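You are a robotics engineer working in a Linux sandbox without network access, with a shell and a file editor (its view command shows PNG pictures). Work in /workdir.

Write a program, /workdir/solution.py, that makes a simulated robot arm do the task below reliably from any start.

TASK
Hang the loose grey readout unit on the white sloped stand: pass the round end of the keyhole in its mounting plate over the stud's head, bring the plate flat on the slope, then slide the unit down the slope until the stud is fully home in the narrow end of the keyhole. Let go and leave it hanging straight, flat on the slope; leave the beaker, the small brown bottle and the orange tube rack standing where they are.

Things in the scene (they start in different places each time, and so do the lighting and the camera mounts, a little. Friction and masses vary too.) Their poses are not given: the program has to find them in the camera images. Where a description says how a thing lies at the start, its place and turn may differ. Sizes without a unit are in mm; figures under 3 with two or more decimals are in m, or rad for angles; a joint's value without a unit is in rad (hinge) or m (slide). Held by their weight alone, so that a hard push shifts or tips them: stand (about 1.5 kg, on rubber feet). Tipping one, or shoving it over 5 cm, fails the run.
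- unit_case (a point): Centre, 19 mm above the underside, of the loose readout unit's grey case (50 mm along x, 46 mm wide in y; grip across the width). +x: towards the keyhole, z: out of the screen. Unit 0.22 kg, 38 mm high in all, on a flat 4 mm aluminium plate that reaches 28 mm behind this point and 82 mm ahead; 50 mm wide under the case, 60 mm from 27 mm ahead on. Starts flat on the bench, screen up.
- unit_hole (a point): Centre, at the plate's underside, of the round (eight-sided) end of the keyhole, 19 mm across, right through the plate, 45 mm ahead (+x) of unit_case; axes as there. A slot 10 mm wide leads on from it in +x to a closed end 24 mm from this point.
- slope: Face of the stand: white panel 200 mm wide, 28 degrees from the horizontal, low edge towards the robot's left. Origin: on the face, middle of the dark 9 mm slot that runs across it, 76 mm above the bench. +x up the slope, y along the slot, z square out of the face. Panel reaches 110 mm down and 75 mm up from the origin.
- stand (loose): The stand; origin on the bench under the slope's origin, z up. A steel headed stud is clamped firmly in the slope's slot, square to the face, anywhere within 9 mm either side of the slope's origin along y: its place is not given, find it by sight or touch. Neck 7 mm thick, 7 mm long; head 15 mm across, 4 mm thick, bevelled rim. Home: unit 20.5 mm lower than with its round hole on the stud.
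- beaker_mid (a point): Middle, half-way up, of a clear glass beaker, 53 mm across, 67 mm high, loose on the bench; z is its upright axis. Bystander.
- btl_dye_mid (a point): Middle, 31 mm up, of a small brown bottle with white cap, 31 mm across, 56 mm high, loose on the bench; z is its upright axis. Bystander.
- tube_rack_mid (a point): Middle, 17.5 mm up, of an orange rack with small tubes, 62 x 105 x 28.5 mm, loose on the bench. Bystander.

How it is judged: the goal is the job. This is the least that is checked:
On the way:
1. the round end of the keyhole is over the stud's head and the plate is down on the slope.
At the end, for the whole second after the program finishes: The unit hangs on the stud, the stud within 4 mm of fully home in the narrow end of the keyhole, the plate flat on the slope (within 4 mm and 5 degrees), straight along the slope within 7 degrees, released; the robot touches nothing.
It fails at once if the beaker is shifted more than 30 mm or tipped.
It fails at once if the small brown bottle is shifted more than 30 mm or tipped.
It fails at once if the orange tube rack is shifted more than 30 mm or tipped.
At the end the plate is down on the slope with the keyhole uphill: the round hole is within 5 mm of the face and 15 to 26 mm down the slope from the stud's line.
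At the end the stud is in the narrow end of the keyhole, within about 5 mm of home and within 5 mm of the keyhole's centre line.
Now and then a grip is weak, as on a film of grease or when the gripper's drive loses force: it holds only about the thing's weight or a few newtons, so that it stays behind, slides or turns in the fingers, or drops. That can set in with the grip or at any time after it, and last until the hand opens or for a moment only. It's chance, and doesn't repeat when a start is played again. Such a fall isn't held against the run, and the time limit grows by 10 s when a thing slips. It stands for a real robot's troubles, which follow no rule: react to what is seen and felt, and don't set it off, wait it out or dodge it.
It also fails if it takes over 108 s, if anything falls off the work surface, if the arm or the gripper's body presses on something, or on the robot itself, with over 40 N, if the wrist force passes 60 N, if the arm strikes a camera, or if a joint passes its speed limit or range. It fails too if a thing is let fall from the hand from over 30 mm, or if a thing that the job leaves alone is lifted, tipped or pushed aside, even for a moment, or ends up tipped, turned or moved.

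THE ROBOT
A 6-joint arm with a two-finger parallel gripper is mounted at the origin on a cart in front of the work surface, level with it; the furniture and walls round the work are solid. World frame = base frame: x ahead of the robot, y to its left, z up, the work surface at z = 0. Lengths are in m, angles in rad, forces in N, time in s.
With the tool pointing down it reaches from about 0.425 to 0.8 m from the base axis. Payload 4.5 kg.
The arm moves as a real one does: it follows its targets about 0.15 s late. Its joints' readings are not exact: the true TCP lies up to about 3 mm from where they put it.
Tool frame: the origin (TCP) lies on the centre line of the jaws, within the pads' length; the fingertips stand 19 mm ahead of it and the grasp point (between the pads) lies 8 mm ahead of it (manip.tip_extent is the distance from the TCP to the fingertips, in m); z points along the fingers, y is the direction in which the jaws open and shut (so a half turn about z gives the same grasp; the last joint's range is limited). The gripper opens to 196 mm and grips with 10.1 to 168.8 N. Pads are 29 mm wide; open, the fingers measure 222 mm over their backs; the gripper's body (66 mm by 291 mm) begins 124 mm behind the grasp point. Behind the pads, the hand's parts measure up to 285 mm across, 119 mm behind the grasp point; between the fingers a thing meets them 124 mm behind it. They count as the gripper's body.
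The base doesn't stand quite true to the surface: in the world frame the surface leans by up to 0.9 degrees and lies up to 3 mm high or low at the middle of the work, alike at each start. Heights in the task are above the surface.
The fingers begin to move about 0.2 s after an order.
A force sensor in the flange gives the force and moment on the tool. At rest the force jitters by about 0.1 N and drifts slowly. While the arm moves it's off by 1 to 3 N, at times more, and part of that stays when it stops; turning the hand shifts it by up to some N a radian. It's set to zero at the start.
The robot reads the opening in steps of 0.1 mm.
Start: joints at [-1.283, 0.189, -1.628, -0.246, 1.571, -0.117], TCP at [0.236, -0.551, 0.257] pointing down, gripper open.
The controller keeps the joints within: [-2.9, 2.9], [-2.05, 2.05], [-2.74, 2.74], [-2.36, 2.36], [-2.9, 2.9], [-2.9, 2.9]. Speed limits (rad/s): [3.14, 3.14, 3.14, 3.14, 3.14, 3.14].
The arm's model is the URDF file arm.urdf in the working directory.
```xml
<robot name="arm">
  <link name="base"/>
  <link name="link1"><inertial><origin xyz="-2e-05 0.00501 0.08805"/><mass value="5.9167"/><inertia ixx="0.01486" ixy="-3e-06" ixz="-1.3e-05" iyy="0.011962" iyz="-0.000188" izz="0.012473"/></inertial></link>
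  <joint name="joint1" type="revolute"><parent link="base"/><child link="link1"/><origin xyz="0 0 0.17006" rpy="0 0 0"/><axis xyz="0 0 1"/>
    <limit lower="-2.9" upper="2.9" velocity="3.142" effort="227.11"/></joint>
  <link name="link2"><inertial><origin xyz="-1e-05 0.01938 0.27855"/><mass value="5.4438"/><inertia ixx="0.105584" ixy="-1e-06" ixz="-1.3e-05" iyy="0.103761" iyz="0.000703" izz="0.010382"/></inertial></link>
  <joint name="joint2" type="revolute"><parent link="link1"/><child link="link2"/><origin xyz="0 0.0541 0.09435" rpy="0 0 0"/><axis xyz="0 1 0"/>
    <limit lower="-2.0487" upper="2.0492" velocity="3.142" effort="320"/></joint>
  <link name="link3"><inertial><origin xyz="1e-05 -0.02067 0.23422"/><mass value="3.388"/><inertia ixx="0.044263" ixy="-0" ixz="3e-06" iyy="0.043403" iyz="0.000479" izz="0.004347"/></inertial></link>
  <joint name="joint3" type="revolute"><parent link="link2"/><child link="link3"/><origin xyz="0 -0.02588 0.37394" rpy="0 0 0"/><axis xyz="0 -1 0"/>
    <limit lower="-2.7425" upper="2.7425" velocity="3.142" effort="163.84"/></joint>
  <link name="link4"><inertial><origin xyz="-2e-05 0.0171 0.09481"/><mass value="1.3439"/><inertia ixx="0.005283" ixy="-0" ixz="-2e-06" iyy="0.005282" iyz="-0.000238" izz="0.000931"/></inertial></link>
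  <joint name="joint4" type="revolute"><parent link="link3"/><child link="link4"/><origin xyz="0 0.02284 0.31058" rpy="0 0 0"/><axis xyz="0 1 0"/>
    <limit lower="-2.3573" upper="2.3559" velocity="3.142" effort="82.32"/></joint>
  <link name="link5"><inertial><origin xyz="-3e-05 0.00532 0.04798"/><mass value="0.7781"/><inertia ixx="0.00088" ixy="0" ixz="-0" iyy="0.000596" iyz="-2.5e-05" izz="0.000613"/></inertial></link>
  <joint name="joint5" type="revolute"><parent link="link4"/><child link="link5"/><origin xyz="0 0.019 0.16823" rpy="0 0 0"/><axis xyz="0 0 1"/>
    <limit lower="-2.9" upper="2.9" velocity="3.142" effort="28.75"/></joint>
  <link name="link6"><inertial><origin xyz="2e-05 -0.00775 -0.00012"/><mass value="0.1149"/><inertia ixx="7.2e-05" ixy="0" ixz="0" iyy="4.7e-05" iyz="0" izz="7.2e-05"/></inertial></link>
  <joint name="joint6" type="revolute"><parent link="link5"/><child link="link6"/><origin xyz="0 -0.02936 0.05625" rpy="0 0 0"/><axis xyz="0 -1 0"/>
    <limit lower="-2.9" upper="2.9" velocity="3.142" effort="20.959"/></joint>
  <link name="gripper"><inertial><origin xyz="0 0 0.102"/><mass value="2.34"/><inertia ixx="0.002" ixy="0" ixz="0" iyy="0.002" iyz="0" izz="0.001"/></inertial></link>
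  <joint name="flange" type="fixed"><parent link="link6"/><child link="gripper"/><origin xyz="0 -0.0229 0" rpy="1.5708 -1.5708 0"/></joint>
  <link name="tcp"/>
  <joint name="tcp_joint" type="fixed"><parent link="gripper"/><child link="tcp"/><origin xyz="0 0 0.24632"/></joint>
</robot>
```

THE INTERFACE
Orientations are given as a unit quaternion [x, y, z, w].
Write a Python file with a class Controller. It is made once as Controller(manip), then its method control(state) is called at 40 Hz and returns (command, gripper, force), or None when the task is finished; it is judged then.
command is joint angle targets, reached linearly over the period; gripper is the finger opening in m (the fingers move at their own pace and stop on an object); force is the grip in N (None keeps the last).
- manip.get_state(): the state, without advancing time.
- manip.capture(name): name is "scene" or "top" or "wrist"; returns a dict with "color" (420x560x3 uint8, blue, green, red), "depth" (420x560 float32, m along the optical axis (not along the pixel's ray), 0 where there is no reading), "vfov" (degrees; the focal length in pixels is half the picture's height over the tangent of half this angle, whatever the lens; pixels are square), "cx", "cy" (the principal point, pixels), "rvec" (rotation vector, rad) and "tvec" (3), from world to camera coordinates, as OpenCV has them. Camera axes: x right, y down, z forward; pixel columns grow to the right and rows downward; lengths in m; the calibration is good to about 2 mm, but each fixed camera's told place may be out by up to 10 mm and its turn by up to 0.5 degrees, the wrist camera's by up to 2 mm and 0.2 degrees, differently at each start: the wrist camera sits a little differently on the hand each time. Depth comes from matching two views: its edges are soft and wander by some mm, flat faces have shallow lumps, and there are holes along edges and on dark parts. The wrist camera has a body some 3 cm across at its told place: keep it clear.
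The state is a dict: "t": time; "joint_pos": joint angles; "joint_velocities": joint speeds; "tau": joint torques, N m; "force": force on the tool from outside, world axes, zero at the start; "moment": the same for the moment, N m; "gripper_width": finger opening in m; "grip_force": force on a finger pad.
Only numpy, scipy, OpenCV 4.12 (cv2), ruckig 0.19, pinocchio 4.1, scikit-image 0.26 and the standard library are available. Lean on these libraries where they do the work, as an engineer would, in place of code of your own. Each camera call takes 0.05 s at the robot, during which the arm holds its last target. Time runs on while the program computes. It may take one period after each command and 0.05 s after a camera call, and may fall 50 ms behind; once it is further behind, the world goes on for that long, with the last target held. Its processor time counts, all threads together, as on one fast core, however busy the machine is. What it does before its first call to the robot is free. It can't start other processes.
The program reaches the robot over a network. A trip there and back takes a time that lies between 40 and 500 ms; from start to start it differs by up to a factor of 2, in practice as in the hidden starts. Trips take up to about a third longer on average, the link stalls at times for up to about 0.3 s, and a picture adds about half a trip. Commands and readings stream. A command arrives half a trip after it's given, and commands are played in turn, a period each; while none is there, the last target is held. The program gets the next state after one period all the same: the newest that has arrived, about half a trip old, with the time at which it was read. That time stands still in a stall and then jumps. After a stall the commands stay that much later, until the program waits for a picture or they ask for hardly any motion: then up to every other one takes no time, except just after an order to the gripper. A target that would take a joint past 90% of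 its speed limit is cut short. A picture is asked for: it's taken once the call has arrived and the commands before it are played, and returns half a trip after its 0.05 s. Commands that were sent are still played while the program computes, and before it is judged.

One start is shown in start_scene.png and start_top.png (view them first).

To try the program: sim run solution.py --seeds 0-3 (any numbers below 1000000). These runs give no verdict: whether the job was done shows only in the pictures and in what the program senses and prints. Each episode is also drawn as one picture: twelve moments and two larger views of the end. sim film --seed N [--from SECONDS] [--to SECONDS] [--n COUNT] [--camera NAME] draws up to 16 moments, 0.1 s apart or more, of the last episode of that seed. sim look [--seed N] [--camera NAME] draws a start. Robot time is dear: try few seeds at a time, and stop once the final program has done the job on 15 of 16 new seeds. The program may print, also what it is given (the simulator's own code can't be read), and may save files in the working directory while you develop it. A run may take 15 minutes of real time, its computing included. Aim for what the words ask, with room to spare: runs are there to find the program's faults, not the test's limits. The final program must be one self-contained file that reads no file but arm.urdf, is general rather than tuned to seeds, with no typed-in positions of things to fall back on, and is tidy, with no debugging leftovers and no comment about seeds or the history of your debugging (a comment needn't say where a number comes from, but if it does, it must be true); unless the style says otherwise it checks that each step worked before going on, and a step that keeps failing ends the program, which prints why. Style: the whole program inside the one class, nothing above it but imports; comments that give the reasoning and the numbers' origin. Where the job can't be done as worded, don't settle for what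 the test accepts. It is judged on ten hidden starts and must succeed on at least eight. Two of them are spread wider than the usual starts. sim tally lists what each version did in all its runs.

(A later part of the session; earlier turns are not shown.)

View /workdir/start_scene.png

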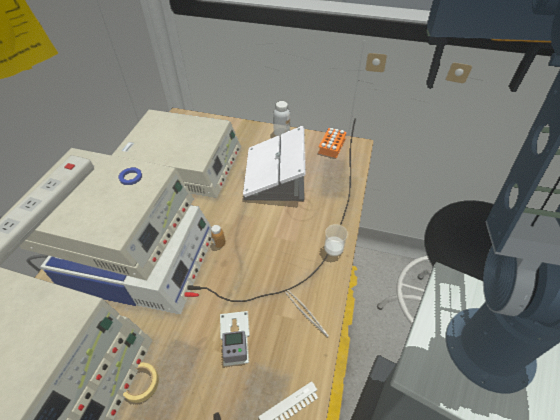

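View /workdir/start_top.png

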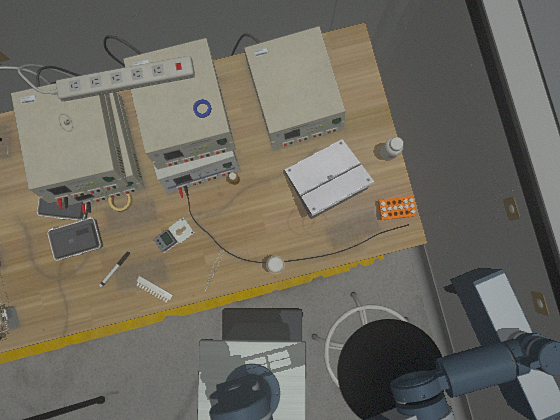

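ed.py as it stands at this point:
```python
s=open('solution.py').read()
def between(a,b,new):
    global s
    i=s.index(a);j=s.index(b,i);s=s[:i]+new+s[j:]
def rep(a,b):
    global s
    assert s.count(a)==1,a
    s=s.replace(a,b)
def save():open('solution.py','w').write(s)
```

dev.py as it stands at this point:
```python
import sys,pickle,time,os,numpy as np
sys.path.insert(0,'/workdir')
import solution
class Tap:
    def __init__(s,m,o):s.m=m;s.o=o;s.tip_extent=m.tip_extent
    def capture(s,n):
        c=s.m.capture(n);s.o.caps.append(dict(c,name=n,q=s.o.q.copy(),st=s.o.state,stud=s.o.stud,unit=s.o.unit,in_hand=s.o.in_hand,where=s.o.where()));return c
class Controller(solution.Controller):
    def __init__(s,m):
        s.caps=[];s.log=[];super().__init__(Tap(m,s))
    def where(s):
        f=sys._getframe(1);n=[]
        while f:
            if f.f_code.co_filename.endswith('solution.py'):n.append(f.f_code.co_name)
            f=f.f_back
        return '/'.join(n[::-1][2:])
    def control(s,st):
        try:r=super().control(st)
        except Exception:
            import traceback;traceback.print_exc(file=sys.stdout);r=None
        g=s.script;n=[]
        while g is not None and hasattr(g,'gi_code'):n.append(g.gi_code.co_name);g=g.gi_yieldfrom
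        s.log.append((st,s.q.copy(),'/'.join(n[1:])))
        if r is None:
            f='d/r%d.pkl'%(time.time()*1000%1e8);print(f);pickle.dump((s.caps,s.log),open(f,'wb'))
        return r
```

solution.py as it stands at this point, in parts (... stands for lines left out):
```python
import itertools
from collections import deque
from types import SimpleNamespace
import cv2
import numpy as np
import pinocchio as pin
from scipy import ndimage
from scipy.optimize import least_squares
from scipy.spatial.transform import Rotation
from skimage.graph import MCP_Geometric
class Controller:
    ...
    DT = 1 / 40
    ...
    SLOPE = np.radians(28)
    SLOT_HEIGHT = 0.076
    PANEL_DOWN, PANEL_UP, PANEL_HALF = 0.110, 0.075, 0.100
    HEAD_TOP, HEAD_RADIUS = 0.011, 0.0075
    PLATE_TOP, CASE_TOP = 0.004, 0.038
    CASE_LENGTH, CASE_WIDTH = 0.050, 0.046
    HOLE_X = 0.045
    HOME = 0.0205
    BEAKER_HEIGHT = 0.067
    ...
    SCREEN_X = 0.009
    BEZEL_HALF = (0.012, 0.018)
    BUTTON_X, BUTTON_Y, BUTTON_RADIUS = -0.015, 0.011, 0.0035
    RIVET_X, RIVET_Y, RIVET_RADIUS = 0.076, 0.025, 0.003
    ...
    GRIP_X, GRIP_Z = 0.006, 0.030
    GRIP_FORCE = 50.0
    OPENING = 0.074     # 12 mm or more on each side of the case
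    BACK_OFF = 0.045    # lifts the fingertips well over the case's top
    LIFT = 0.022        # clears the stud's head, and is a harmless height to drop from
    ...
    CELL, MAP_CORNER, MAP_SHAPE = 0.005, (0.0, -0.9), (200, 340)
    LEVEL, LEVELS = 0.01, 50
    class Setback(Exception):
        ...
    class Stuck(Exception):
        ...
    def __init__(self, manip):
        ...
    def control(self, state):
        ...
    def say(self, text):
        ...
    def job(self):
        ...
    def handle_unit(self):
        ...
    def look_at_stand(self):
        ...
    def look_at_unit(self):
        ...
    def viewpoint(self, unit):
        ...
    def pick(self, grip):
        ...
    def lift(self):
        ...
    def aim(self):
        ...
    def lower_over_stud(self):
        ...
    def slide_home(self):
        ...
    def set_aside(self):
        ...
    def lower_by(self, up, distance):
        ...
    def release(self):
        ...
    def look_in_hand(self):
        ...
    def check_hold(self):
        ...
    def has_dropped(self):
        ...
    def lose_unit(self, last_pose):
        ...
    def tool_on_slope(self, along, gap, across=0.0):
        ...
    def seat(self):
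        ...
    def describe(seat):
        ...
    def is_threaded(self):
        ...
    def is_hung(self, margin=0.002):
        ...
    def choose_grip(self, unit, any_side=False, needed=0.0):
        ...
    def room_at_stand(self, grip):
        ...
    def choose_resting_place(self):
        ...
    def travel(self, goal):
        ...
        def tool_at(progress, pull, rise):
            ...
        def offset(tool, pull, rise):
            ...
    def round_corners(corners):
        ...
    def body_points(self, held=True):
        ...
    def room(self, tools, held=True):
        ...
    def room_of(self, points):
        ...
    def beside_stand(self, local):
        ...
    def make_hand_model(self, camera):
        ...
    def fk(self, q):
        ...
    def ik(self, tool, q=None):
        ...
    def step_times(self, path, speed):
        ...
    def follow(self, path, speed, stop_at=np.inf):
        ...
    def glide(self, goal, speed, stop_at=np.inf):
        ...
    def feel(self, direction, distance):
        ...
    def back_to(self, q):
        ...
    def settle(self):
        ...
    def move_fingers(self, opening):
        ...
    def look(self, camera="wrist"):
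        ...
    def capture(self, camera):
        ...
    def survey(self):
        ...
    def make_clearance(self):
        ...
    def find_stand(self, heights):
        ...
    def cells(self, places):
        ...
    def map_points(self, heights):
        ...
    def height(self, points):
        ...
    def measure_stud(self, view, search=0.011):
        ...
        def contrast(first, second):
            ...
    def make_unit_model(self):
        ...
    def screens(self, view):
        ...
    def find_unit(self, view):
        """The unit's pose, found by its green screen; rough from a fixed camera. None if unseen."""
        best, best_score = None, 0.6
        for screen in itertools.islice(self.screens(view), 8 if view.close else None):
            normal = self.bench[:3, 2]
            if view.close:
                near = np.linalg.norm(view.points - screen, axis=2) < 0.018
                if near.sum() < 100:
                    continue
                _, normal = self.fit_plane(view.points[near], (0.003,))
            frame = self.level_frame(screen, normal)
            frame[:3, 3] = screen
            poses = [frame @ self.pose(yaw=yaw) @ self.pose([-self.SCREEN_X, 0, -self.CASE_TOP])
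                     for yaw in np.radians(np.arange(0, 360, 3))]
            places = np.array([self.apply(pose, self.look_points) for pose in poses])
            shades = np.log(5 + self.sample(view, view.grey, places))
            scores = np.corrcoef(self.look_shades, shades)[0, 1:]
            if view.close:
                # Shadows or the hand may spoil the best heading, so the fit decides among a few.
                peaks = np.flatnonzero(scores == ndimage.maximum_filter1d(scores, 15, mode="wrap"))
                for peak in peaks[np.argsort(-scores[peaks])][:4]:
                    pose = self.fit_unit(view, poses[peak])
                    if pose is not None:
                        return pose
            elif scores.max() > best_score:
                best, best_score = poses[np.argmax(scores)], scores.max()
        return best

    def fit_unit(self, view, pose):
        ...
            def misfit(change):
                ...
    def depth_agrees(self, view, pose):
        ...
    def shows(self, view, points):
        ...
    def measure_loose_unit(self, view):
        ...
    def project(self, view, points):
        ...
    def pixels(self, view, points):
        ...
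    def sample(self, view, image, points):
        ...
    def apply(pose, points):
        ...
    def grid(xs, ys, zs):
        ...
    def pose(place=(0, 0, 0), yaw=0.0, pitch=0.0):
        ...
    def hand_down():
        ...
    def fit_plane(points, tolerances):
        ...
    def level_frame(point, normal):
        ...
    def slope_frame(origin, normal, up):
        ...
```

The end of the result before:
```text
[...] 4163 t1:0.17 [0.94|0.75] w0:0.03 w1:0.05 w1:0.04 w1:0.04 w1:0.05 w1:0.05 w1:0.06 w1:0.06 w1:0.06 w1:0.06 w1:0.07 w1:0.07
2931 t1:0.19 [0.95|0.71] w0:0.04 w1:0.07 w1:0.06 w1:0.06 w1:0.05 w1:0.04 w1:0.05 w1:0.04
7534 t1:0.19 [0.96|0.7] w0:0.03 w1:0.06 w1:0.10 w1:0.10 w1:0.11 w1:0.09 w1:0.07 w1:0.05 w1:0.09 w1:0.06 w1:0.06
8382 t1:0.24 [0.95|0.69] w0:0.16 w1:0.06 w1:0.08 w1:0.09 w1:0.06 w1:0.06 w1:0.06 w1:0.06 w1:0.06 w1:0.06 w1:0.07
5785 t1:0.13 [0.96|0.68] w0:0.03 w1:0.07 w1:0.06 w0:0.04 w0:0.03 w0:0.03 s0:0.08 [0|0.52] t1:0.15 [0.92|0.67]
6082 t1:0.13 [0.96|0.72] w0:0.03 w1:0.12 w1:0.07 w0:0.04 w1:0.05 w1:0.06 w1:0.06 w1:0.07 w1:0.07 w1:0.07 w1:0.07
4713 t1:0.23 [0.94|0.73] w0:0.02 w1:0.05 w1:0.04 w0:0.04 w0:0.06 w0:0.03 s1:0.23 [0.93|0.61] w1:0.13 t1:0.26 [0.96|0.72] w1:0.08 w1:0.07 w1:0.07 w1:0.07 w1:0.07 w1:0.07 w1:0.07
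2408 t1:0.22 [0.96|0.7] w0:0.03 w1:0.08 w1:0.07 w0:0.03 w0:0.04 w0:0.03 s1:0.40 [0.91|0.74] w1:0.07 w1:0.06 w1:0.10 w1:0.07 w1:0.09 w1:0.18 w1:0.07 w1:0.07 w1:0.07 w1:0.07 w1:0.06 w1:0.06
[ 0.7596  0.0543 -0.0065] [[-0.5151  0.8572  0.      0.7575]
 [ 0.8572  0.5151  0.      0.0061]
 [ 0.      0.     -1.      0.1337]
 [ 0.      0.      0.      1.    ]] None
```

```bash
cd /workdir; python3 - <<'E'
from ed import *
rep("        best, best_score = None, 0.6\n","        # In fixed views the unit's looks correlate by over 0.9, green knobs' by up to 0.75.\n        best, best_score = None, 0.78\n")
save()
E
cat > drop2.py <<'E'
import sys;sys.path.insert(0,'/workdir')
import dev,numpy as np
class Controller(dev.Controller):
    n=0
    def control(s,st):
        r=super().control(st)
        if r is None:return r
        if s.n==0 and s.log[-1][2].endswith(KEY):
            s.n=1;print('drop',KEY,st['t'])
        if s.n:
            s.n+=1
            if AT<=s.n<AT+LEN:return r[0],.0472,r[2]
        return r
E
(cat drop2.py; echo "KEY='aim/check_hold/look_in_hand/look/settle';AT=2;LEN=12")>dA.py
(cat drop2.py; echo "KEY='aim/travel/follow';AT=60;LEN=3")>dB.py
(cat drop2.py; echo "KEY='slide_home/glide/follow';AT=35;LEN=60")>dC.py
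sim run dev.py --seeds 100-105; sim run dA.py --seeds 1;sim run dB.py --seeds 7;sim run dC.py --seeds 0
```

```text
seed 100: ran (34.41 s, 1.5 s of it while the program computed)
  peaks (forces smoothed over 0.04 s; joint_speed as a share of its limit): {'wrist_N': 5.27, 'joint_speed': 0.48}
  printed:
    [ 24.3 s] lowered: hole 0.2 mm along, -0.2 across, 0.4 up; tilt 0.2, skew -0.0 degrees
    [ 29.4 s] slid: hole -21.2 mm along, 0.1 across, 0.9 up; tilt 0.2, skew -0.0 degrees
    [ 32.6 s] let go: hole -20.7 mm along, 0.2 across, 0.2 up; tilt 0.3, skew -0.1 degrees
    [ 32.6 s] the unit hangs on the stud
    d/r18790121.pkl
seed 101: ran (64.24 s, 1.48 s of it while the program computed)
  peaks (forces smoothed over 0.04 s; joint_speed as a share of its limit): {'wrist_N': 8.0, 'joint_speed': 0.52}
  printed:
    [ 13.1 s] no room for the hanging grip: moving the unit first
    [ 52.1 s] lowered: hole 0.2 mm along, -0.1 across, 0.2 up; tilt 0.0, skew -0.1 degrees
    [ 58.6 s] slid: hole -20.8 mm along, -0.1 across, 0.8 up; tilt 0.1, skew 0.0 degrees
    [ 62.4 s] let go: hole -20.8 mm along, -0.2 across, 0.1 up; tilt 0.3, skew -0.1 degrees
    [ 62.4 s] the unit hangs on the stud
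    d/r18825543.pkl
seed 102: ran (44.64 s, 0.78 s of it while the program computed)
  peaks (forces smoothed over 0.04 s; joint_speed as a share of its limit): {'wrist_N': 9.16, 'joint_speed': 0.49}
  printed:
    [ 18.3 s] setback: poor grip (18 N, slipped 1 mm and 0 degrees)
    [ 35.0 s] lowered: hole -0.0 mm along, 0.2 across, 0.3 up; tilt 0.1, skew 0.0 degrees
    [ 39.9 s] slid: hole -21.0 mm along, 0.1 across, 0.7 up; tilt 0.4, skew -0.1 degrees
    [ 43.0 s] let go: hole -20.5 mm along, 0.4 across, -0.0 up; tilt 0.3, skew -0.0 degrees
    [ 43.0 s] the unit hangs on the stud
    d/r18797786.pkl
seed 103: ran (38.0 s, 1.14 s of it while the program computed)
  peaks (forces smoothed over 0.04 s; joint_speed as a share of its limit): {'wrist_N': 5.34, 'joint_speed': 0.5}
  printed:
    [ 27.1 s] lowered: hole -0.0 mm along, 0.0 across, -0.0 up; tilt 0.2, skew -0.0 degrees
    [ 33.1 s] slid: hole -20.6 mm along, -0.5 across, 1.0 up; tilt 0.6, skew 0.1 degrees
    [ 36.3 s] let go: hole -20.7 mm along, -0.1 across, 0.1 up; tilt 0.1, skew -0.0 degrees
    [ 36.3 s] the unit hangs on the stud
    d/r18791203.pkl
seed 104: ran (48.25 s, 1.19 s of it while the program computed)
  peaks (forces smoothed over 0.04 s; joint_speed as a share of its limit): {'wrist_N': 7.14, 'joint_speed': 0.48}
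  printed:
    [ 18.4 s] setback: poor grip (5 N, slipped 22 mm and 0 degrees)
    [ 36.8 s] lowered: hole 0.4 mm along, 0.2 across, 0.2 up; tilt 0.1, skew -0.0 degrees
    [ 42.9 s] slid: hole -20.7 mm along, -0.1 across, 0.6 up; tilt 0.1, skew 0.0 degrees
    [ 46.5 s] let go: hole -20.6 mm along, 0.1 across, 0.1 up; tilt 0.3, skew -0.0 degrees
    [ 46.5 s] the unit hangs on the stud
    d/r18872992.pkl
seed 105: ran (39.54 s, 1.38 s of it while the program computed)
  peaks (forces smoothed over 0.04 s; joint_speed as a share of its limit): {'wrist_N': 6.73, 'joint_speed': 0.48}
  printed:
    [ 27.9 s] lowered: hole 0.3 mm along, -0.1 across, 0.4 up; tilt 0.2, skew 0.0 degrees
    [ 34.1 s] slid: hole -20.8 mm along, 0.1 across, 0.7 up; tilt 0.2, skew 0.1 degrees
    [ 37.8 s] let go: hole -20.8 mm along, 0.0 across, -0.0 up; tilt 0.4, skew 0.3 degrees
    [ 37.8 s] the unit hangs on the stud
    d/r18858038.pkl
seed 100 drawn, picture: /workdir/pics/film_32_100.png
seed 101 drawn, picture: /workdir/pics/film_32_101.png
seed 102 drawn, picture: /workdir/pics/film_32_102.png
seed 103 drawn, picture: /workdir/pics/film_32_103.png
seed 104 drawn, picture: /workdir/pics/film_32_104.png
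seed 105 drawn, picture: /workdir/pics/film_32_105.png
6 run
seed 1: ran (70.96 s, 1.34 s of it while the program computed)
  peaks (forces smoothed over 0.04 s; joint_speed as a share of its limit): {'wrist_N': 7.0, 'joint_speed': 0.5}
  printed:
    drop aim/check_hold/look_in_hand/look/settle 19.1917
    [ 21.5 s] setback: the unit has left the fingers
    [ 28.3 s] no room for the hanging grip: moving the unit first
    [ 59.9 s] lowered: hole -0.1 mm along, 0.4 across, 0.3 up; tilt 0.3, skew -0.1 degrees
    [ 65.5 s] slid: hole -20.9 mm along, 0.1 across, 1.0 up; tilt 0.2, skew 0.0 degrees
    [ 69.2 s] let go: hole -21.0 mm along, -0.1 across, 0.1 up; tilt 0.4, skew 0.2 degrees
    [ 69.2 s] the unit hangs on the stud
    d/r19005994.pkl
seed 1 drawn, picture: /workdir/pics/film_33_1.png
1 run
seed 7: ran (67.43 s, 1.41 s of it while the program computed)
  peaks (forces smoothed over 0.04 s; joint_speed as a share of its limit): {'wrist_N': 5.78, 'joint_speed': 0.51}
  printed:
    [ 18.9 s] setback: poor grip (6 N, slipped 22 mm and 0 degrees)
    drop aim/travel/follow 25.2583
    [ 28.5 s] setback: the unit has left the fingers
    [ 40.1 s] setback: poor grip (11 N, slipped 22 mm and 0 degrees)
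    [ 57.1 s] lowered: hole 0.1 mm along, -0.0 across, 0.3 up; tilt 0.0, skew -0.0 degrees
    [ 62.8 s] slid: hole -20.8 mm along, -0.1 across, 0.7 up; tilt 0.3, skew 0.0 degrees
    [ 65.8 s] let go: hole -20.8 mm along, -0.3 across, 0.0 up; tilt 0.2, skew 0.0 degrees
    [ 65.8 s] the unit hangs on the stud
    d/r19133245.pkl
seed 7 drawn, picture: /workdir/pics/film_34_7.png
1 run
seed 0: ran (49.21 s, 0.96 s of it while the program computed)
  peaks (forces smoothed over 0.04 s; joint_speed as a share of its limit): {'wrist_N': 8.56, 'joint_speed': 0.48}
  printed:
    [ 18.4 s] setback: poor grip (7 N, slipped 22 mm and 0 degrees)
    [ 37.4 s] lowered: hole -0.0 mm along, -0.2 across, 0.4 up; tilt 0.3, skew 0.1 degrees
    drop slide_home/glide/follow 37.375
    [ 43.9 s] slid: hole -21.1 mm along, 0.7 across, 0.1 up; tilt 0.1, skew 0.0 degrees
    [ 47.5 s] let go: hole -21.0 mm along, 0.3 across, 0.0 up; tilt 0.3, skew 0.2 degrees
    [ 47.5 s] the unit hangs on the stud
    d/r19232664.pkl
seed 0 drawn, picture: /workdir/pics/film_35_0.png
1 run
```

View /workdir/pics/film_32_101.png

View /workdir/pics/film_33_1.png

```bash
cd /workdir; cat -n solution.py
```

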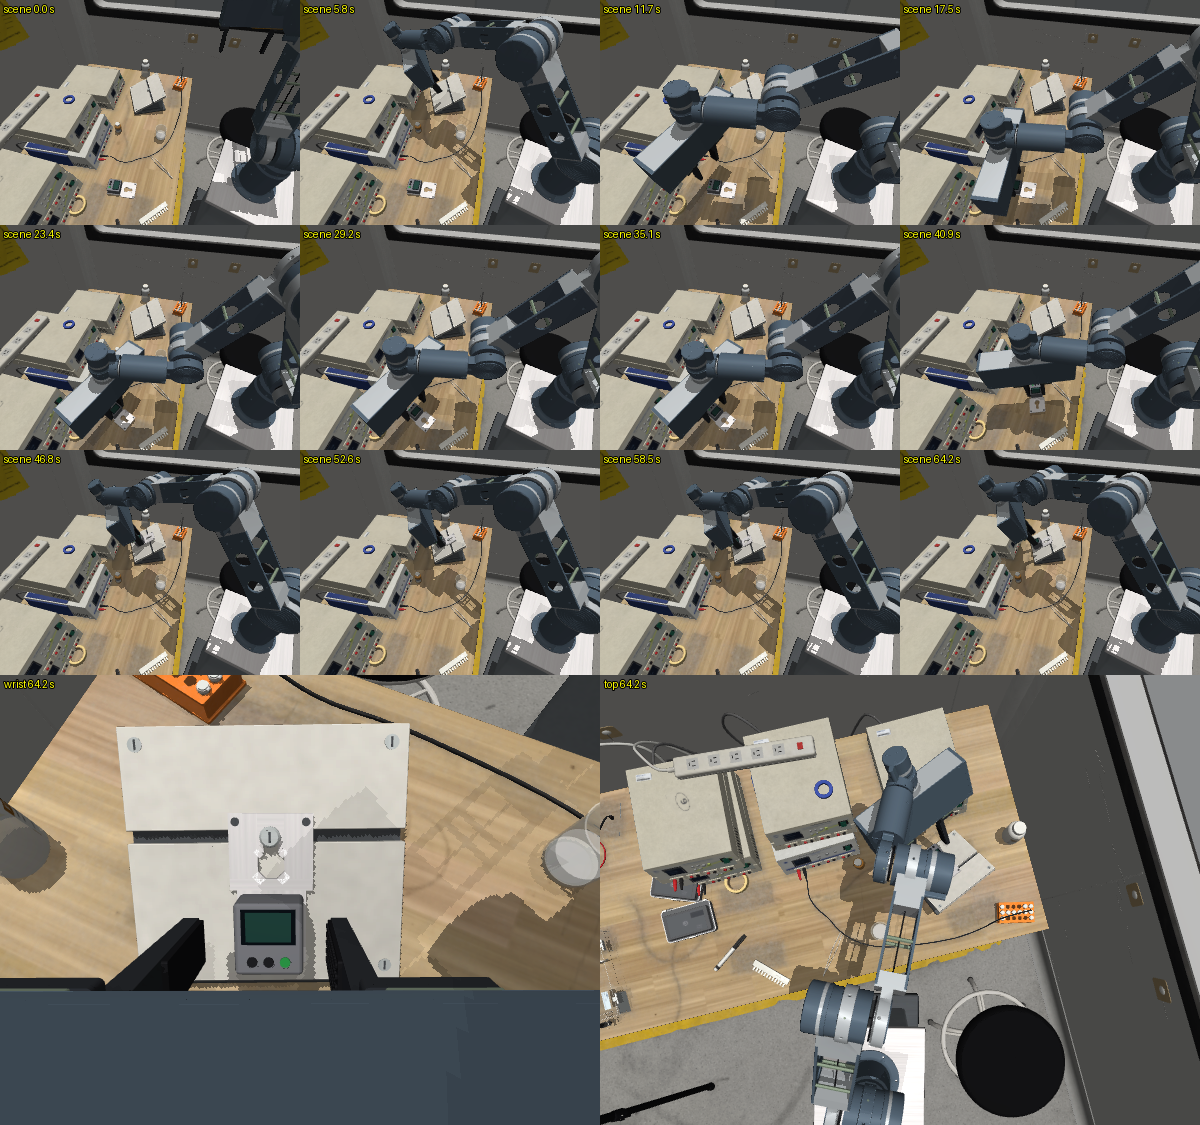

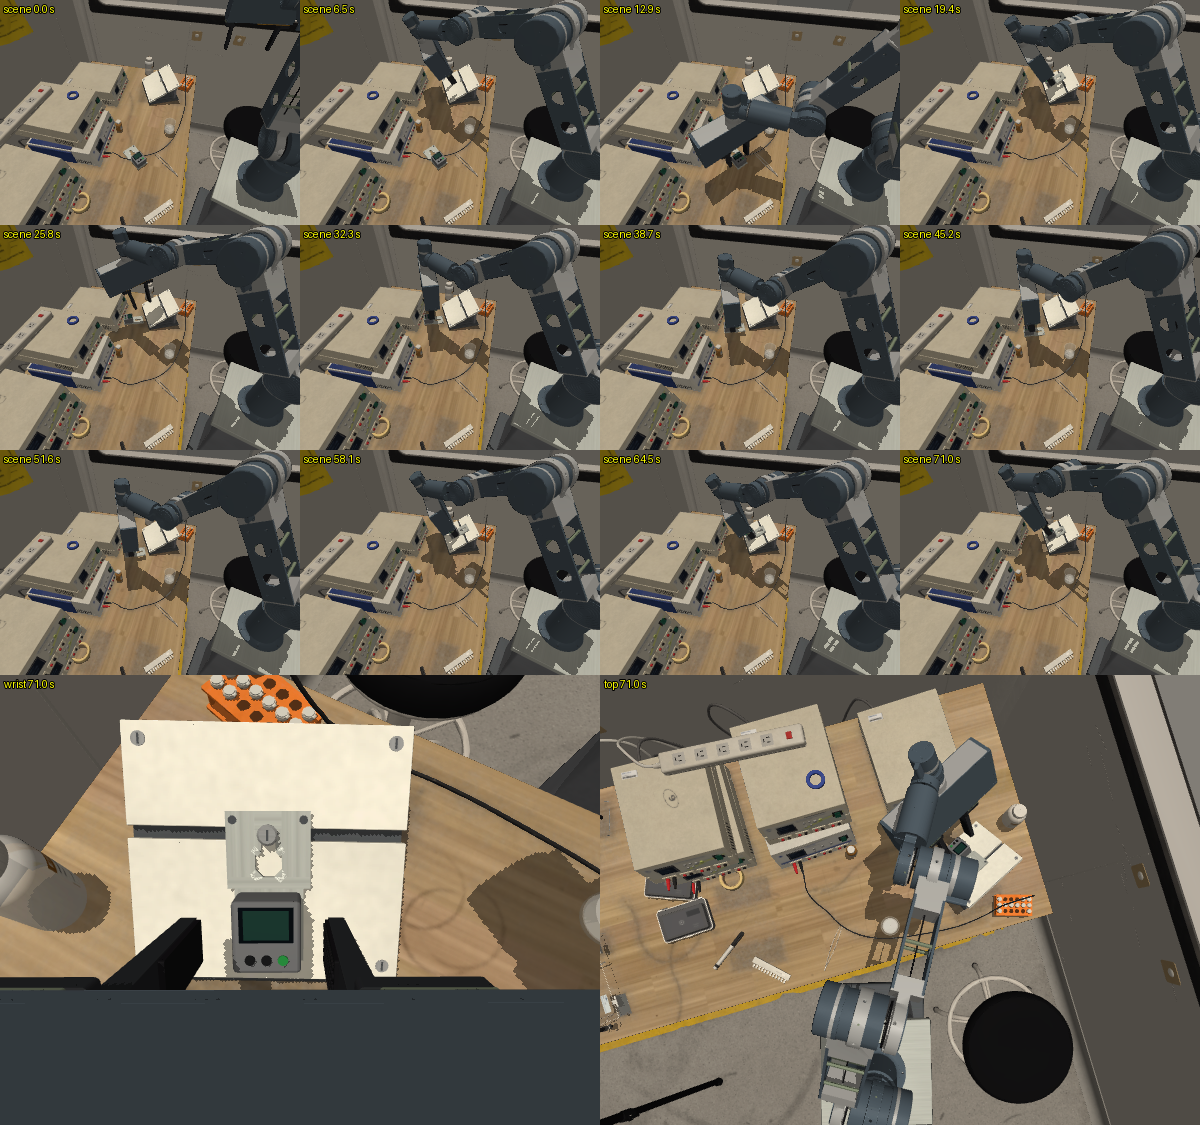

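```text
     1	import itertools
     2	from collections import deque
     3	from types import SimpleNamespace
     4	
     5	import cv2
     6	import numpy as np
     7	import pinocchio as pin
     8	from scipy import ndimage
     9	from scipy.optimize import least_squares
    10	from scipy.spatial.transform import Rotation
    11	from skimage.graph import MCP_Geometric
    12	
    13	
    14	class Controller:
    15	    """Hangs the readout unit on the stud of the sloped stand.
    16	
    17	    The top camera gives the bench, the obstacles and rough poses. Everything fine is
    18	    measured with the wrist camera, which sees the held unit and the stud in one picture,
    19	    so that the errors of its mount and of the joints drop out of their difference.
    20	    The job is one generator (job); each yield is one control period.
    21	
    22	    Poses are 4x4 matrices, lengths in m. The unit's frame has its origin on the plate's
    23	    underside below the case's centre, x towards the keyhole. The stud's frame has its
    24	    origin on the slope's face on the stud's axis, x uphill, z out of the face.
    25	    """
    26	
    27	    DT = 1 / 40
    28	
    29	    # From the task's description.
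    30	    SLOPE = np.radians(28)
    31	    SLOT_HEIGHT = 0.076
    32	    PANEL_DOWN, PANEL_UP, PANEL_HALF = 0.110, 0.075, 0.100
    33	    HEAD_TOP, HEAD_RADIUS = 0.011, 0.0075
    34	    PLATE_TOP, CASE_TOP = 0.004, 0.038
    35	    CASE_LENGTH, CASE_WIDTH = 0.050, 0.046
    36	    HOLE_X = 0.045
    37	    HOME = 0.0205
    38	    BEAKER_HEIGHT = 0.067
    39	
    40	    # Markings on the unit, measured in rectified wrist pictures.
    41	    SCREEN_X = 0.009
    42	    BEZEL_HALF = (0.012, 0.018)
    43	    BUTTON_X, BUTTON_Y, BUTTON_RADIUS = -0.015, 0.011, 0.0035
    44	    RIVET_X, RIVET_Y, RIVET_RADIUS = 0.076, 0.025, 0.003
    45	
    46	    # The plate puts the centre of mass a little ahead of the case's centre. The TCP's
    47	    # height leaves the fingertips (19 mm further on) 7 mm above the plate's ledge.
    48	    GRIP_X, GRIP_Z = 0.006, 0.030
    49	    GRIP_FORCE = 50.0
    50	    OPENING = 0.074     # 12 mm or more on each side of the case
    51	    BACK_OFF = 0.045    # lifts the fingertips well over the case's top
    52	    LIFT = 0.022        # clears the stud's head, and is a harmless height to drop from
    53	
    54	    # Obstacle map: cell size, corner and shape of a grid over all that the hand can reach.
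    55	    CELL, MAP_CORNER, MAP_SHAPE = 0.005, (0.0, -0.9), (200, 340)
    56	    LEVEL, LEVELS = 0.01, 50
    57	
    58	    class Setback(Exception):
    59	        """A step did not work, but the job can be taken up again from a new look."""
    60	
    61	    class Stuck(Exception):
    62	        """There is no way to go on."""
    63	
    64	    def __init__(self, manip):
    65	        self.manip = manip
    66	        self.model = pin.buildModelFromUrdf("arm.urdf")
    67	        self.data = self.model.createData()
    68	        self.tcp = self.model.getFrameId("tcp")
    69	        self.q_max = self.model.upperPositionLimit - 0.04
    70	        self.make_unit_model()
    71	        self.state = self.q = self.q_park = None
    72	        self.opening = self.OPENING
    73	        self.forces = deque(maxlen=4)
    74	        self.bench = self.stud = self.unit = None
    75	        self.in_hand = None      # the unit's pose in the tool frame while it is held
    76	        self.held_width = None
    77	        self.unit_lost = False
    78	        self.map_corner = np.array(self.MAP_CORNER)
    79	        self.script = self.job()
    80	
    81	    def control(self, state):
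    82	        self.state = state
    83	        self.forces.append(np.array(state["force"]))
    84	        if self.q is None:
    85	            self.q = self.q_park = np.array(state["joint_pos"])
    86	        try:
    87	            next(self.script)
    88	        except StopIteration:
    89	            return None
    90	        except self.Stuck as why:
    91	            self.say(f"giving up: {why}")
    92	            return None
    93	        return self.q, self.opening, self.GRIP_FORCE
    94	
    95	    def say(self, text):
    96	        print(f"[{self.state['t']:5.1f} s] {text}")
    97	
    98	    # ------------------------------------------------------------------ the job
    99	
   100	    def job(self):
   101	        self.survey()
   102	        yield from self.look_at_stand()
   103	        # Each round ends with a look at the loose unit, so the last one is the final check.
   104	        for rounds_left in range(7, -1, -1):
   105	            try:
   106	                if self.in_hand is not None:
   107	                    yield from self.set_aside()
   108	                yield from self.look_at_unit()
   109	                if self.is_hung():
   110	                    self.say("the unit hangs on the stud")
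   111	                    return
   112	                if rounds_left:
   113	                    yield from self.handle_unit()
   114	            except self.Setback as why:
   115	                self.say(f"setback: {why}")
   116	        raise self.Stuck("too many setbacks")
   117	
   118	    def handle_unit(self):
   119	        """Takes the unit from wherever it lies to the stud, and lets go."""
   120	        grip = self.choose_grip(self.unit)
   121	        if grip is None:
   122	            # The wrist can't turn that far, or the wide hand would meet the instruments.
   123	            self.say("no room for the hanging grip: moving the unit first")
   124	            grip = self.choose_grip(self.unit, any_side=True, needed=-0.006)   # into the margin, if need be
   125	            if grip is None:
   126	                raise self.Stuck("the hand can't reach the unit from any side")
   127	            yield from self.pick(grip)
   128	            yield from self.lift()
   129	            yield from self.set_aside()
   130	            return
   131	        threaded = self.is_threaded()
   132	        yield from self.pick(grip)
   133	        if not threaded:
   134	            yield from self.lift()
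   135	            for _ in range(2):
   136	                yield from self.aim()
   137	                if (yield from self.lower_over_stud()):
   138	                    break
   139	            else:
   140	                raise self.Setback("the plate does not come down over the stud")
   141	        yield from self.slide_home()
   142	        yield from self.release()
   143	
   144	    def look_at_stand(self):
   145	        # From 80 mm over the stud the whole panel is in view, clear of the fingers.
   146	        # A hand held more upright than square to the slope reaches further.
   147	        for lean in (0, 0.2, 0.4, self.SLOPE):
   148	            tool = self.stud @ self.pose([-0.03, 0, 0.08], pitch=lean) @ self.hand_down()
   149	            if self.ik(tool) is not None and self.room([tool]) > 0.01:
   150	                break
   151	        yield from self.travel(tool)
   152	        view = yield from self.look()
   153	        if not self.measure_stud(view, search=0.04):
   154	            raise self.Stuck("no stud found on the slope")
   155	
   156	    def look_at_unit(self):
   157	        """Measures the loose unit from close by; searches if it isn't where it was left."""
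   158	        lost, self.unit_lost = self.unit_lost, False
   159	        just_let_go = np.linalg.norm(self.fk(self.q)[:3, 3] - self.unit[:3, 3]) < 0.12
   160	        if just_let_go and (self.is_threaded() or not lost):
   161	            if self.measure_loose_unit((yield from self.look())):
   162	                return
   163	        last_known = self.unit
   164	        hints = ["scene", "top", "memory"] if lost else ["memory", "scene", "top"]
   165	        for hint in hints + ["park"]:
   166	            if hint == "park":
   167	                yield from self.travel(self.fk(self.q_park))   # out of the top camera's way
   168	            if hint == "memory":
   169	                rough = last_known
   170	            else:
   171	                rough = self.find_unit((yield from self.look("scene" if hint == "scene" else "top")))
   172	            tool = None if rough is None else self.viewpoint(rough)
   173	            if tool is not None:
   174	                yield from self.travel(tool)
   175	                if self.measure_loose_unit((yield from self.look())):
   176	                    return
   177	        raise self.Stuck("the unit is not to be seen lying screen up within reach")
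   178	
   179	    def viewpoint(self, unit):
   180	        """A clear pose with the unit in view, turned as nearly like the grip as can be; or None."""
   181	        heading = np.arctan2(unit[1, 0], unit[0, 0])
   182	        middle = self.apply(unit, np.array([0.027, 0, 0]))
   183	        choices = itertools.product(np.radians(np.arange(-180, 180, 20)), (0, 0.3, -0.3), (0.14, 0.19, 0.24))
   184	        for turn, lean, rise in sorted(choices, key=lambda c: abs(c[0]) + 3 * abs(c[1]) + 8 * c[2]):
   185	            # The camera sees what is ahead of the fingers.
   186	            tool = (self.pose(middle, yaw=heading + turn, pitch=lean)
   187	                    @ self.pose([-0.045, 0, rise]) @ self.hand_down())
   188	            if self.room([tool]) > 0.01 and self.ik(tool) is not None:
   189	                return tool
   190	        return None
   191	
   192	    def pick(self, grip):
   193	        tool = self.unit @ grip
   194	        yield from self.travel(tool @ self.pose([0, 0, -self.BACK_OFF]))
   195	        yield from self.settle()
   196	        if (yield from self.glide(tool, 0.04, stop_at=10)):
   197	            yield from self.glide(tool @ self.pose([0, 0, -self.BACK_OFF]), 0.08)
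   198	            raise self.Setback("the fingers met something on the way down")
   199	        yield from self.move_fingers(0.0)
   200	        width = self.state["gripper_width"]
   201	        expected = self.CASE_WIDTH if abs(grip[1, 1]) > 0.5 else self.CASE_LENGTH
   202	        if abs(width - expected) > 0.004:
   203	            yield from self.release()
   204	            raise self.Setback(f"the jaws shut to {width * 1000:.1f} mm")
   205	        self.in_hand, self.held_width = np.linalg.inv(grip), width
   206	
   207	    def lift(self):
   208	        """Lifts the unit a little; if it doesn't come along firmly, puts it straight back."""
   209	        up, gripped = self.unit[:3, 2], self.in_hand
   210	        yield from self.glide(self.pose(up * self.LIFT) @ self.fk(self.q), 0.06, stop_at=12)
   211	        view = yield from self.look_in_hand()
   212	        moved = np.linalg.inv(gripped) @ self.in_hand
   213	        shift = np.linalg.norm(moved[:3, 3]) * 1000
   214	        turn = np.degrees(Rotation.from_matrix(moved[:3, :3]).magnitude())
   215	        force = self.state["grip_force"]
   216	        # Shutting the jaws may push the unit a few mm, by the camera mount's error.
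   217	        if view is None or shift > 5 or turn > 4 or force < 0.4 * self.GRIP_FORCE:
   218	            yield from self.lower_by(up, self.LIFT + min(moved[2, 3], 0))
   219	            yield from self.release()
   220	            raise self.Setback(f"poor grip ({force:.0f} N, slipped {shift:.0f} mm and {turn:.0f} degrees)")
   221	
   222	    def aim(self):
   223	        """Brings the keyhole's round end over the stud's head, just clear of it."""
   224	        hover = self.HEAD_TOP + 0.007
   225	        yield from self.travel(self.tool_on_slope(0, hover))
   226	        for _ in range(3):
   227	            # The head shows through the hole. If it doesn't, or not within 2 mm of its
   228	            # known place, get a clear view with the plate's edge 18 mm to one side of it.
   229	            view, known = (yield from self.check_hold()), self.stud
   230	            seat = self.seat()
   231	            if np.hypot(seat.along, seat.across) < 0.003 and seat.gap > self.HEAD_TOP + 0.002 and seat.tilt < 3:
   232	                if not self.measure_stud(view) or np.linalg.norm((self.stud - known)[:3, 3]) > 0.002:
   233	                    self.stud = known
   234	                    sides = [self.tool_on_slope(0, hover, across) for across in (-0.048, 0.048)]
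   235	                    yield from self.glide(max(sides, key=lambda tool: self.room([tool])), 0.07)
   236	                    if not self.measure_stud((yield from self.check_hold()), search=0.016):
   237	                        raise self.Setback("the stud is not where it was")
   238	                yield from self.glide(self.tool_on_slope(0, self.HEAD_TOP + 0.003), 0.05)
   239	                return
   240	            # It has slid in the fingers: level and raise it before passing over the head.
   241	            yield from self.glide(self.tool_on_slope(seat.along, hover, seat.across), 0.07)
   242	            yield from self.glide(self.tool_on_slope(0, hover), 0.07)
   243	        raise self.Setback("the unit keeps moving in the fingers")
   244	
   245	    def lower_over_stud(self):
   246	        normal = self.stud[:3, 2]
   247	        if not (yield from self.glide(self.tool_on_slope(0, 0.0012), 0.008, stop_at=5)):
   248	            yield from self.feel(-normal, 0.0035)
   249	        view = yield from self.check_hold()
   250	        self.measure_stud(view)
   251	        self.say(f"lowered: {self.describe(self.seat())}")
   252	        if not self.is_threaded():
   253	            yield from self.glide(self.pose(normal * self.LIFT) @ self.fk(self.q), 0.04)
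   254	        return self.is_threaded()
   255	
   256	    def slide_home(self):
   257	        """Slides the plate down the slope, under the head, until the slot's end is felt."""
   258	        # The neck is 3 mm longer than the plate is thick. Skimming the face by 0.6 mm keeps
   259	        # the plate well under the head, and doesn't drag the stand along.
   260	        gap = 0.0006
   261	        for _ in range(2):
   262	            yield from self.glide(self.tool_on_slope(self.seat().along, gap), 0.01, stop_at=8)
   263	            if not (yield from self.glide(self.tool_on_slope(0.0007 - self.HOME, gap), 0.012, stop_at=6)):
   264	                yield from self.feel(-self.stud[:3, 0], 0.003)
   265	            view = yield from self.check_hold()
   266	            self.measure_stud(view)
   267	            self.say(f"slid: {self.describe(self.seat())}")
   268	            if self.is_hung(margin=0.0012):
   269	                return
   270	        raise self.Setback("the unit did not slide home")
   271	
   272	    def set_aside(self):
   273	        """Puts the held unit down on clear bench, where the hanging grip can take it.
   274	
   275	        A unit that is on the stud already is safest there.
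   276	        """
   277	        if not self.is_threaded():
   278	            yield from self.travel(self.pose([0, 0, self.LIFT]) @ self.choose_resting_place())
< truncated lines 279-762 >
...tud(self, view, search=0.011):
   763	        """Refits the slope's face and the stud near their last place; False if not found."""
   764	        points = view.points[view.depth > 0]
   765	        local = self.apply(np.linalg.inv(self.stud), points)
   766	        x, y, z = local.T
   767	        face = ((x > -0.09) & (x < 0.06) & (np.abs(x) > 0.008) & (np.abs(y) < 0.085)
   768	                & (np.abs(z) < 0.5 * search))
   769	        if self.unit is not None:
   770	            own = self.apply(np.linalg.inv(self.unit), points)
   771	            face &= ~((own[:, 0] > -0.034) & (own[:, 0] < 0.088) & (np.abs(own[:, 1]) < 0.036))
   772	        if face.sum() < 2000:
   773	            return False
   774	        middle, normal = self.fit_plane(points[face][::3], (0.005, 0.002, 0.0015))
   775	        foot = self.stud[:3, 3] - normal * ((self.stud[:3, 3] - middle) @ normal)
   776	        frame = self.slope_frame(foot, normal, self.bench[:3, 2])
   777	
   778	        # The depth finds the head to about a mm ...
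   779	        local = self.apply(np.linalg.inv(frame), points)
   780	        raised = local[np.abs(local[:, 2] - self.HEAD_TOP) < 0.003, :2]
   781	        rough = np.zeros(2)
   782	        for reach in (search, 0.010, 0.009):
   783	            head = raised[np.linalg.norm(raised - rough, axis=1) < reach]
   784	            if len(head) < 80:
   785	                return False
   786	            rough = np.median(head, axis=0)
   787	
   788	        # ... and the picture does the rest, with pairs of points astride the head's edges.
   789	        steps = np.arange(-12, 13) * 0.0002
   790	        centres = self.grid(rough[0] + steps, rough[1] + steps, [self.HEAD_TOP])
   791	
   792	        def contrast(first, second):
   793	            shades = [np.log(5 + self.sample(view, view.grey, self.apply(frame, centres[:, None] + side)))
   794	                      for side in (first, second)]
   795	            return shades[1] - shades[0]
   796	
   797	        # The rim (widest 2 mm down) is lighter than the slot and darker than the face, so its
   798	        # edge counts either way; the root keeps the strong edges of shadows from ruling.
   799	        angles = np.linspace(0, 2 * np.pi, 48, endpoint=False)
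   800	        ring = np.column_stack([np.cos(angles), np.sin(angles), np.zeros(48)])
   801	        rim = contrast(*(ring * (self.HEAD_RADIUS + side) - [0, 0, 0.002] for side in (-0.0005, 0.0005)))
   802	        # The dark screwdriver groove, 7.5 mm long in the pictures, runs up the slope.
   803	        line = self.grid(np.linspace(-0.003, 0.003, 5), [0], [0])
   804	        sides = contrast(np.vstack([line, line]), np.vstack([line + [0, 0.0013, 0], line - [0, 0.0013, 0]]))
   805	        ends = contrast(line[[0, -1]] * 1.05, line[[0, -1]] * 1.45)
   806	        score = np.sqrt(np.abs(rim)).mean(axis=1) + sides.mean(axis=1) + ends.mean(axis=1)
   807	        centre = centres[np.argmax(score)]
   808	        self.stud = frame @ self.pose([centre[0], centre[1], 0])
   809	        return True
   810	
   811	    # ------------------------------------------------------------------ the unit in a picture
   812	
   813	    def make_unit_model(self):
   814	        self.underside = np.vstack([self.grid(np.linspace(-0.028, 0.015, 4), np.linspace(-0.025, 0.025, 4), [0]),
   815	                                    self.grid(np.linspace(0.027, 0.082, 5), np.linspace(-0.03, 0.03, 5), [0])])
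   816	        top = self.grid(np.arange(-0.021, 0.0215, 0.002), np.arange(-0.019, 0.0195, 0.002), [self.CASE_TOP])
   817	        plate = self.grid(np.arange(0.034, 0.071, 0.004), [-0.025, -0.02, -0.015, 0.015, 0.02, 0.025],
   818	                          [self.PLATE_TOP])
   819	        self.flats = np.vstack([top[::5], plate, plate + [0.002, 0, 0]])
   820	
   821	        # Rough looks, for finding the heading: a dark screen and buttons on grey, a bright plate.
   822	        buttons = [(self.BUTTON_X, side * self.BUTTON_Y) for side in (1, 0, -1)]
   823	        dark = np.all(np.abs(top[:, :2] - [self.SCREEN_X, 0]) < self.BEZEL_HALF, axis=1)
   824	        for button in buttons[:2]:
   825	            dark |= np.linalg.norm(top[:, :2] - button, axis=1) < self.BUTTON_RADIUS
   826	        self.look_points = np.vstack([top, plate])
   827	        self.look_shades = np.r_[np.where(dark, -0.8, 0.0), np.full(len(plate), 0.8)]
   828	
   829	        # Sharp edges, each point with its direction from dark to light.
   830	        points, normals = [], []
   831	        for axis, side in itertools.product((0, 1), (-1, 1)):
   832	            for share in np.linspace(-0.85, 0.85, 12):
   833	                offset = np.zeros(3)
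   834	                offset[axis], offset[1 - axis] = side * self.BEZEL_HALF[axis], share * self.BEZEL_HALF[1 - axis]
   835	                points.append(offset + [self.SCREEN_X, 0, self.CASE_TOP])
   836	                normals.append(side * np.eye(3)[axis])
   837	        discs = [(x, y, self.CASE_TOP, self.BUTTON_RADIUS) for x, y in buttons[:2]]
   838	        discs += [(self.RIVET_X, side * self.RIVET_Y, self.PLATE_TOP, self.RIVET_RADIUS) for side in (1, -1)]
   839	        for (x, y, z, radius), angle in itertools.product(discs, np.arange(16) * np.pi / 8):
   840	            normals.append(np.array([np.cos(angle), np.sin(angle), 0]))
   841	            points.append(radius * normals[-1] + [x, y, z])
   842	        self.edge_points, self.edge_normals = np.array(points), np.array(normals)
   843	
   844	    def screens(self, view):
   845	        """Centres of green patches as large as the screen. Glare pales it, hence three thresholds."""
   846	        for threshold in (0.17, 0.11, 0.06):
   847	            teal = (view.greenness > threshold) & (view.green > 0.9 * view.blue) & (view.green > 15)
   848	            labels, _ = ndimage.label(ndimage.binary_opening(teal, np.ones((2, 2))))
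   849	            for index in np.flatnonzero(np.bincount(labels[view.depth > 0])[1:] >= 20) + 1:
   850	                blob = labels == index
   851	                known = blob & (view.depth > 0)
   852	                area = blob.sum() * (np.median(view.depth[known]) / view.focal) ** 2
   853	                centre = view.points[known].mean(axis=0)
   854	                if 2.5e-4 < area < 1e-3 and 0.02 < self.height(centre) < 0.18:
   855	                    yield centre
   856	
   857	    def find_unit(self, view):
   858	        """The unit's pose, found by its green screen; rough from a fixed camera. None if unseen."""
   859	        # In fixed views the unit's looks correlate by over 0.9, green knobs' by up to 0.75.
   860	        best, best_score = None, 0.78
   861	        for screen in itertools.islice(self.screens(view), 8 if view.close else None):
   862	            normal = self.bench[:3, 2]
   863	            if view.close:
   864	                near = np.linalg.norm(view.points - screen, axis=2) < 0.018
   865	                if near.sum() < 100:
   866	                    continue
   867	                _, normal = self.fit_plane(view.points[near], (0.003,))
   868	            frame = self.level_frame(screen, normal)
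   869	            frame[:3, 3] = screen
   870	            poses = [frame @ self.pose(yaw=yaw) @ self.pose([-self.SCREEN_X, 0, -self.CASE_TOP])
   871	                     for yaw in np.radians(np.arange(0, 360, 3))]
   872	            places = np.array([self.apply(pose, self.look_points) for pose in poses])
   873	            shades = np.log(5 + self.sample(view, view.grey, places))
   874	            scores = np.corrcoef(self.look_shades, shades)[0, 1:]
   875	            if view.close:
   876	                # Shadows or the hand may spoil the best heading, so the fit decides among a few.
   877	                peaks = np.flatnonzero(scores == ndimage.maximum_filter1d(scores, 15, mode="wrap"))
   878	                for peak in peaks[np.argsort(-scores[peaks])][:4]:
   879	                    pose = self.fit_unit(view, poses[peak])
   880	                    if pose is not None:
   881	                        return pose
   882	            elif scores.max() > best_score:
   883	                best, best_score = poses[np.argmax(scores)], scores.max()
   884	        return best
   885	
   886	    def fit_unit(self, view, pose):
   887	        """Refines a pose on the markings' edges and the flats' depth; None if they don't fit."""
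   888	        for reach in (0.0035, 0.002, 0.001):
   889	            edge_shows, flat_shows = (self.shows(view, self.apply(pose, points))
   890	                                      for points in (self.edge_points, self.flats))
   891	            steps = np.arange(-reach, reach + 1e-6, 0.0001)
   892	            probes = self.edge_points[:, None] + steps[:, None] * self.edge_normals[:, None]
   893	            rises = ndimage.gaussian_filter1d(self.sample(view, view.grey, self.apply(pose, probes)), 3, order=1)
   894	            peaks = rises.argmax(axis=1)
   895	            found = edge_shows & (peaks > 0) & (peaks < len(steps) - 1) & (rises.max(axis=1) > 0.4)
   896	            # Each edge seen is a plane through the lens that its model point must lie in.
   897	            lens = np.linalg.inv(view.to_camera @ pose)[:3, 3]
   898	            sight = probes[np.arange(len(peaks)), peaks] - lens
   899	            across = np.cross(sight, np.cross(self.edge_normals, [0, 0, 1]))
   900	            across /= np.linalg.norm(across, axis=1, keepdims=True)
   901	            surface = self.apply(np.linalg.inv(pose), view.points[self.pixels(view, self.apply(pose, self.flats))])
   902	            flat = flat_shows & (np.abs(surface[:, 2] - self.flats[:, 2]) < 0.003 + 2 * reach)
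   903	            if found.sum() < 40 or flat.sum() < 40:
   904	                return None
   905	
   906	            def misfit(change):
   907	                turn = Rotation.from_rotvec(change[3:]).as_matrix()
   908	                edges = ((self.edge_points @ turn.T + change[:3] - lens) * across).sum(axis=1)
   909	                depths = (surface[flat] - change[:3]) @ turn[:, 2] - self.flats[flat, 2]
   910	                return np.r_[edges[found] / 0.0003, depths / 0.0008]    # in units of their noise
   911	
   912	            fit = least_squares(misfit, np.zeros(6), loss="cauchy", x_scale=[1e-3] * 3 + [0.02] * 3, max_nfev=25)
   913	            change = self.pose(fit.x[:3])
   914	            change[:3, :3] = Rotation.from_rotvec(fit.x[3:]).as_matrix()
   915	            pose = pose @ change
   916	        good = np.abs(fit.fun) < 1.5
   917	        edges_fit = good[:found.sum()].sum() / edge_shows.sum()
   918	        flats_fit = good[found.sum():].sum() / flat_shows.sum()
   919	        return pose if edges_fit > 0.72 and flats_fit > 0.6 else None
   920	
   921	    def depth_agrees(self, view, pose):
   922	        """Whether the unit's flats lie where a pose puts them: for views too oblique to fit."""
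   923	        places = self.apply(pose, self.flats)
   924	        places = places[self.shows(view, places)]
   925	        off = np.linalg.norm(view.points[self.pixels(view, places)] - places, axis=1)
   926	        return len(places) > 30 and np.mean(off < 0.004) > 0.7
   927	
   928	    def shows(self, view, points):
   929	        """Which points are not hidden by the hand, or right beside its outline."""
   930	        return view.nearest[self.pixels(view, points)] > self.apply(view.to_camera, points)[:, 2] - 0.018
   931	
   932	    def measure_loose_unit(self, view):
   933	        seen = self.find_unit(view)
   934	        if seen is None:
   935	            return False
   936	        if self.map_anchor is not None:
   937	            # The first close look shows how far the top camera's map is out.
   938	            if np.linalg.norm(seen[:2, 3] - self.map_anchor) < 0.04:
   939	                self.map_corner = self.map_corner + seen[:2, 3] - self.map_anchor
   940	            self.bench[2, 3] += self.height(seen[:3, 3])
   941	            self.map_anchor = None
   942	        self.unit = seen
   943	        if self.is_threaded():
   944	            self.measure_stud(view)
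   945	            self.say(f"let go: {self.describe(self.seat())}")
   946	        return True
   947	
   948	    # ------------------------------------------------------------------ geometry
   949	
   950	    def project(self, view, points):
   951	        local = self.apply(view.to_camera, points)
   952	        return local[..., :2] / local[..., 2:] * view.focal + view.centre
   953	
   954	    def pixels(self, view, points):
   955	        columns, rows = np.round(self.project(view, points)).astype(int).T
   956	        return np.clip(rows, 0, view.depth.shape[0] - 1), np.clip(columns, 0, view.depth.shape[1] - 1)
   957	
   958	    def sample(self, view, image, points):
   959	        pixels = self.project(view, points)
   960	        return ndimage.map_coordinates(image, [pixels[..., 1], pixels[..., 0]], order=1, mode="nearest")
   961	
   962	    @staticmethod
   963	    def apply(pose, points):
   964	        return points @ pose[:3, :3].T + pose[:3, 3]
   965	
   966	    @staticmethod
   967	    def grid(xs, ys, zs):
   968	        return np.array(list(itertools.product(xs, ys, zs)), float)
   969	
   970	    @staticmethod
   971	    def pose(place=(0, 0, 0), yaw=0.0, pitch=0.0):
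   972	        matrix = np.eye(4)
   973	        matrix[:3, :3] = pin.rpy.rpyToMatrix(0.0, float(pitch), float(yaw))
   974	        matrix[:3, 3] = place
   975	        return matrix
   976	
   977	    @staticmethod
   978	    def hand_down():
   979	        """The tool pointing down a frame's z, with the wrist camera on its +x side."""
   980	        return np.diag([1.0, -1.0, -1.0, 1.0])
   981	
   982	    @staticmethod
   983	    def fit_plane(points, tolerances):
   984	        """A point and the upward normal of a plane, refitted on ever closer points."""
   985	        near = points
   986	        for tolerance in (*tolerances, np.inf):
   987	            middle = near.mean(axis=0)
   988	            normal = np.linalg.eigh(np.cov(near.T))[1][:, 0]
   989	            near = points[np.abs((points - middle) @ normal) < tolerance]
   990	        return middle, normal * np.sign(normal[2])
   991	
   992	    @staticmethod
   993	    def level_frame(point, normal):
   994	        """A frame in a plane, as near the world's in heading and place as can be."""
   995	        frame = np.eye(4)
   996	        frame[:3, :3] = Rotation.align_vectors([normal], [[0, 0, 1]])[0].as_matrix()
   997	        frame[2, 3] = point @ normal / normal[2]
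   998	        return frame
   999	
  1000	    @staticmethod
  1001	    def slope_frame(origin, normal, up):
  1002	        level = np.cross(normal, up)
  1003	        level /= np.linalg.norm(level)
  1004	        frame = np.eye(4)
  1005	        frame[:3] = np.column_stack([np.cross(level, normal), level, normal, origin])
  1006	        return frame
```

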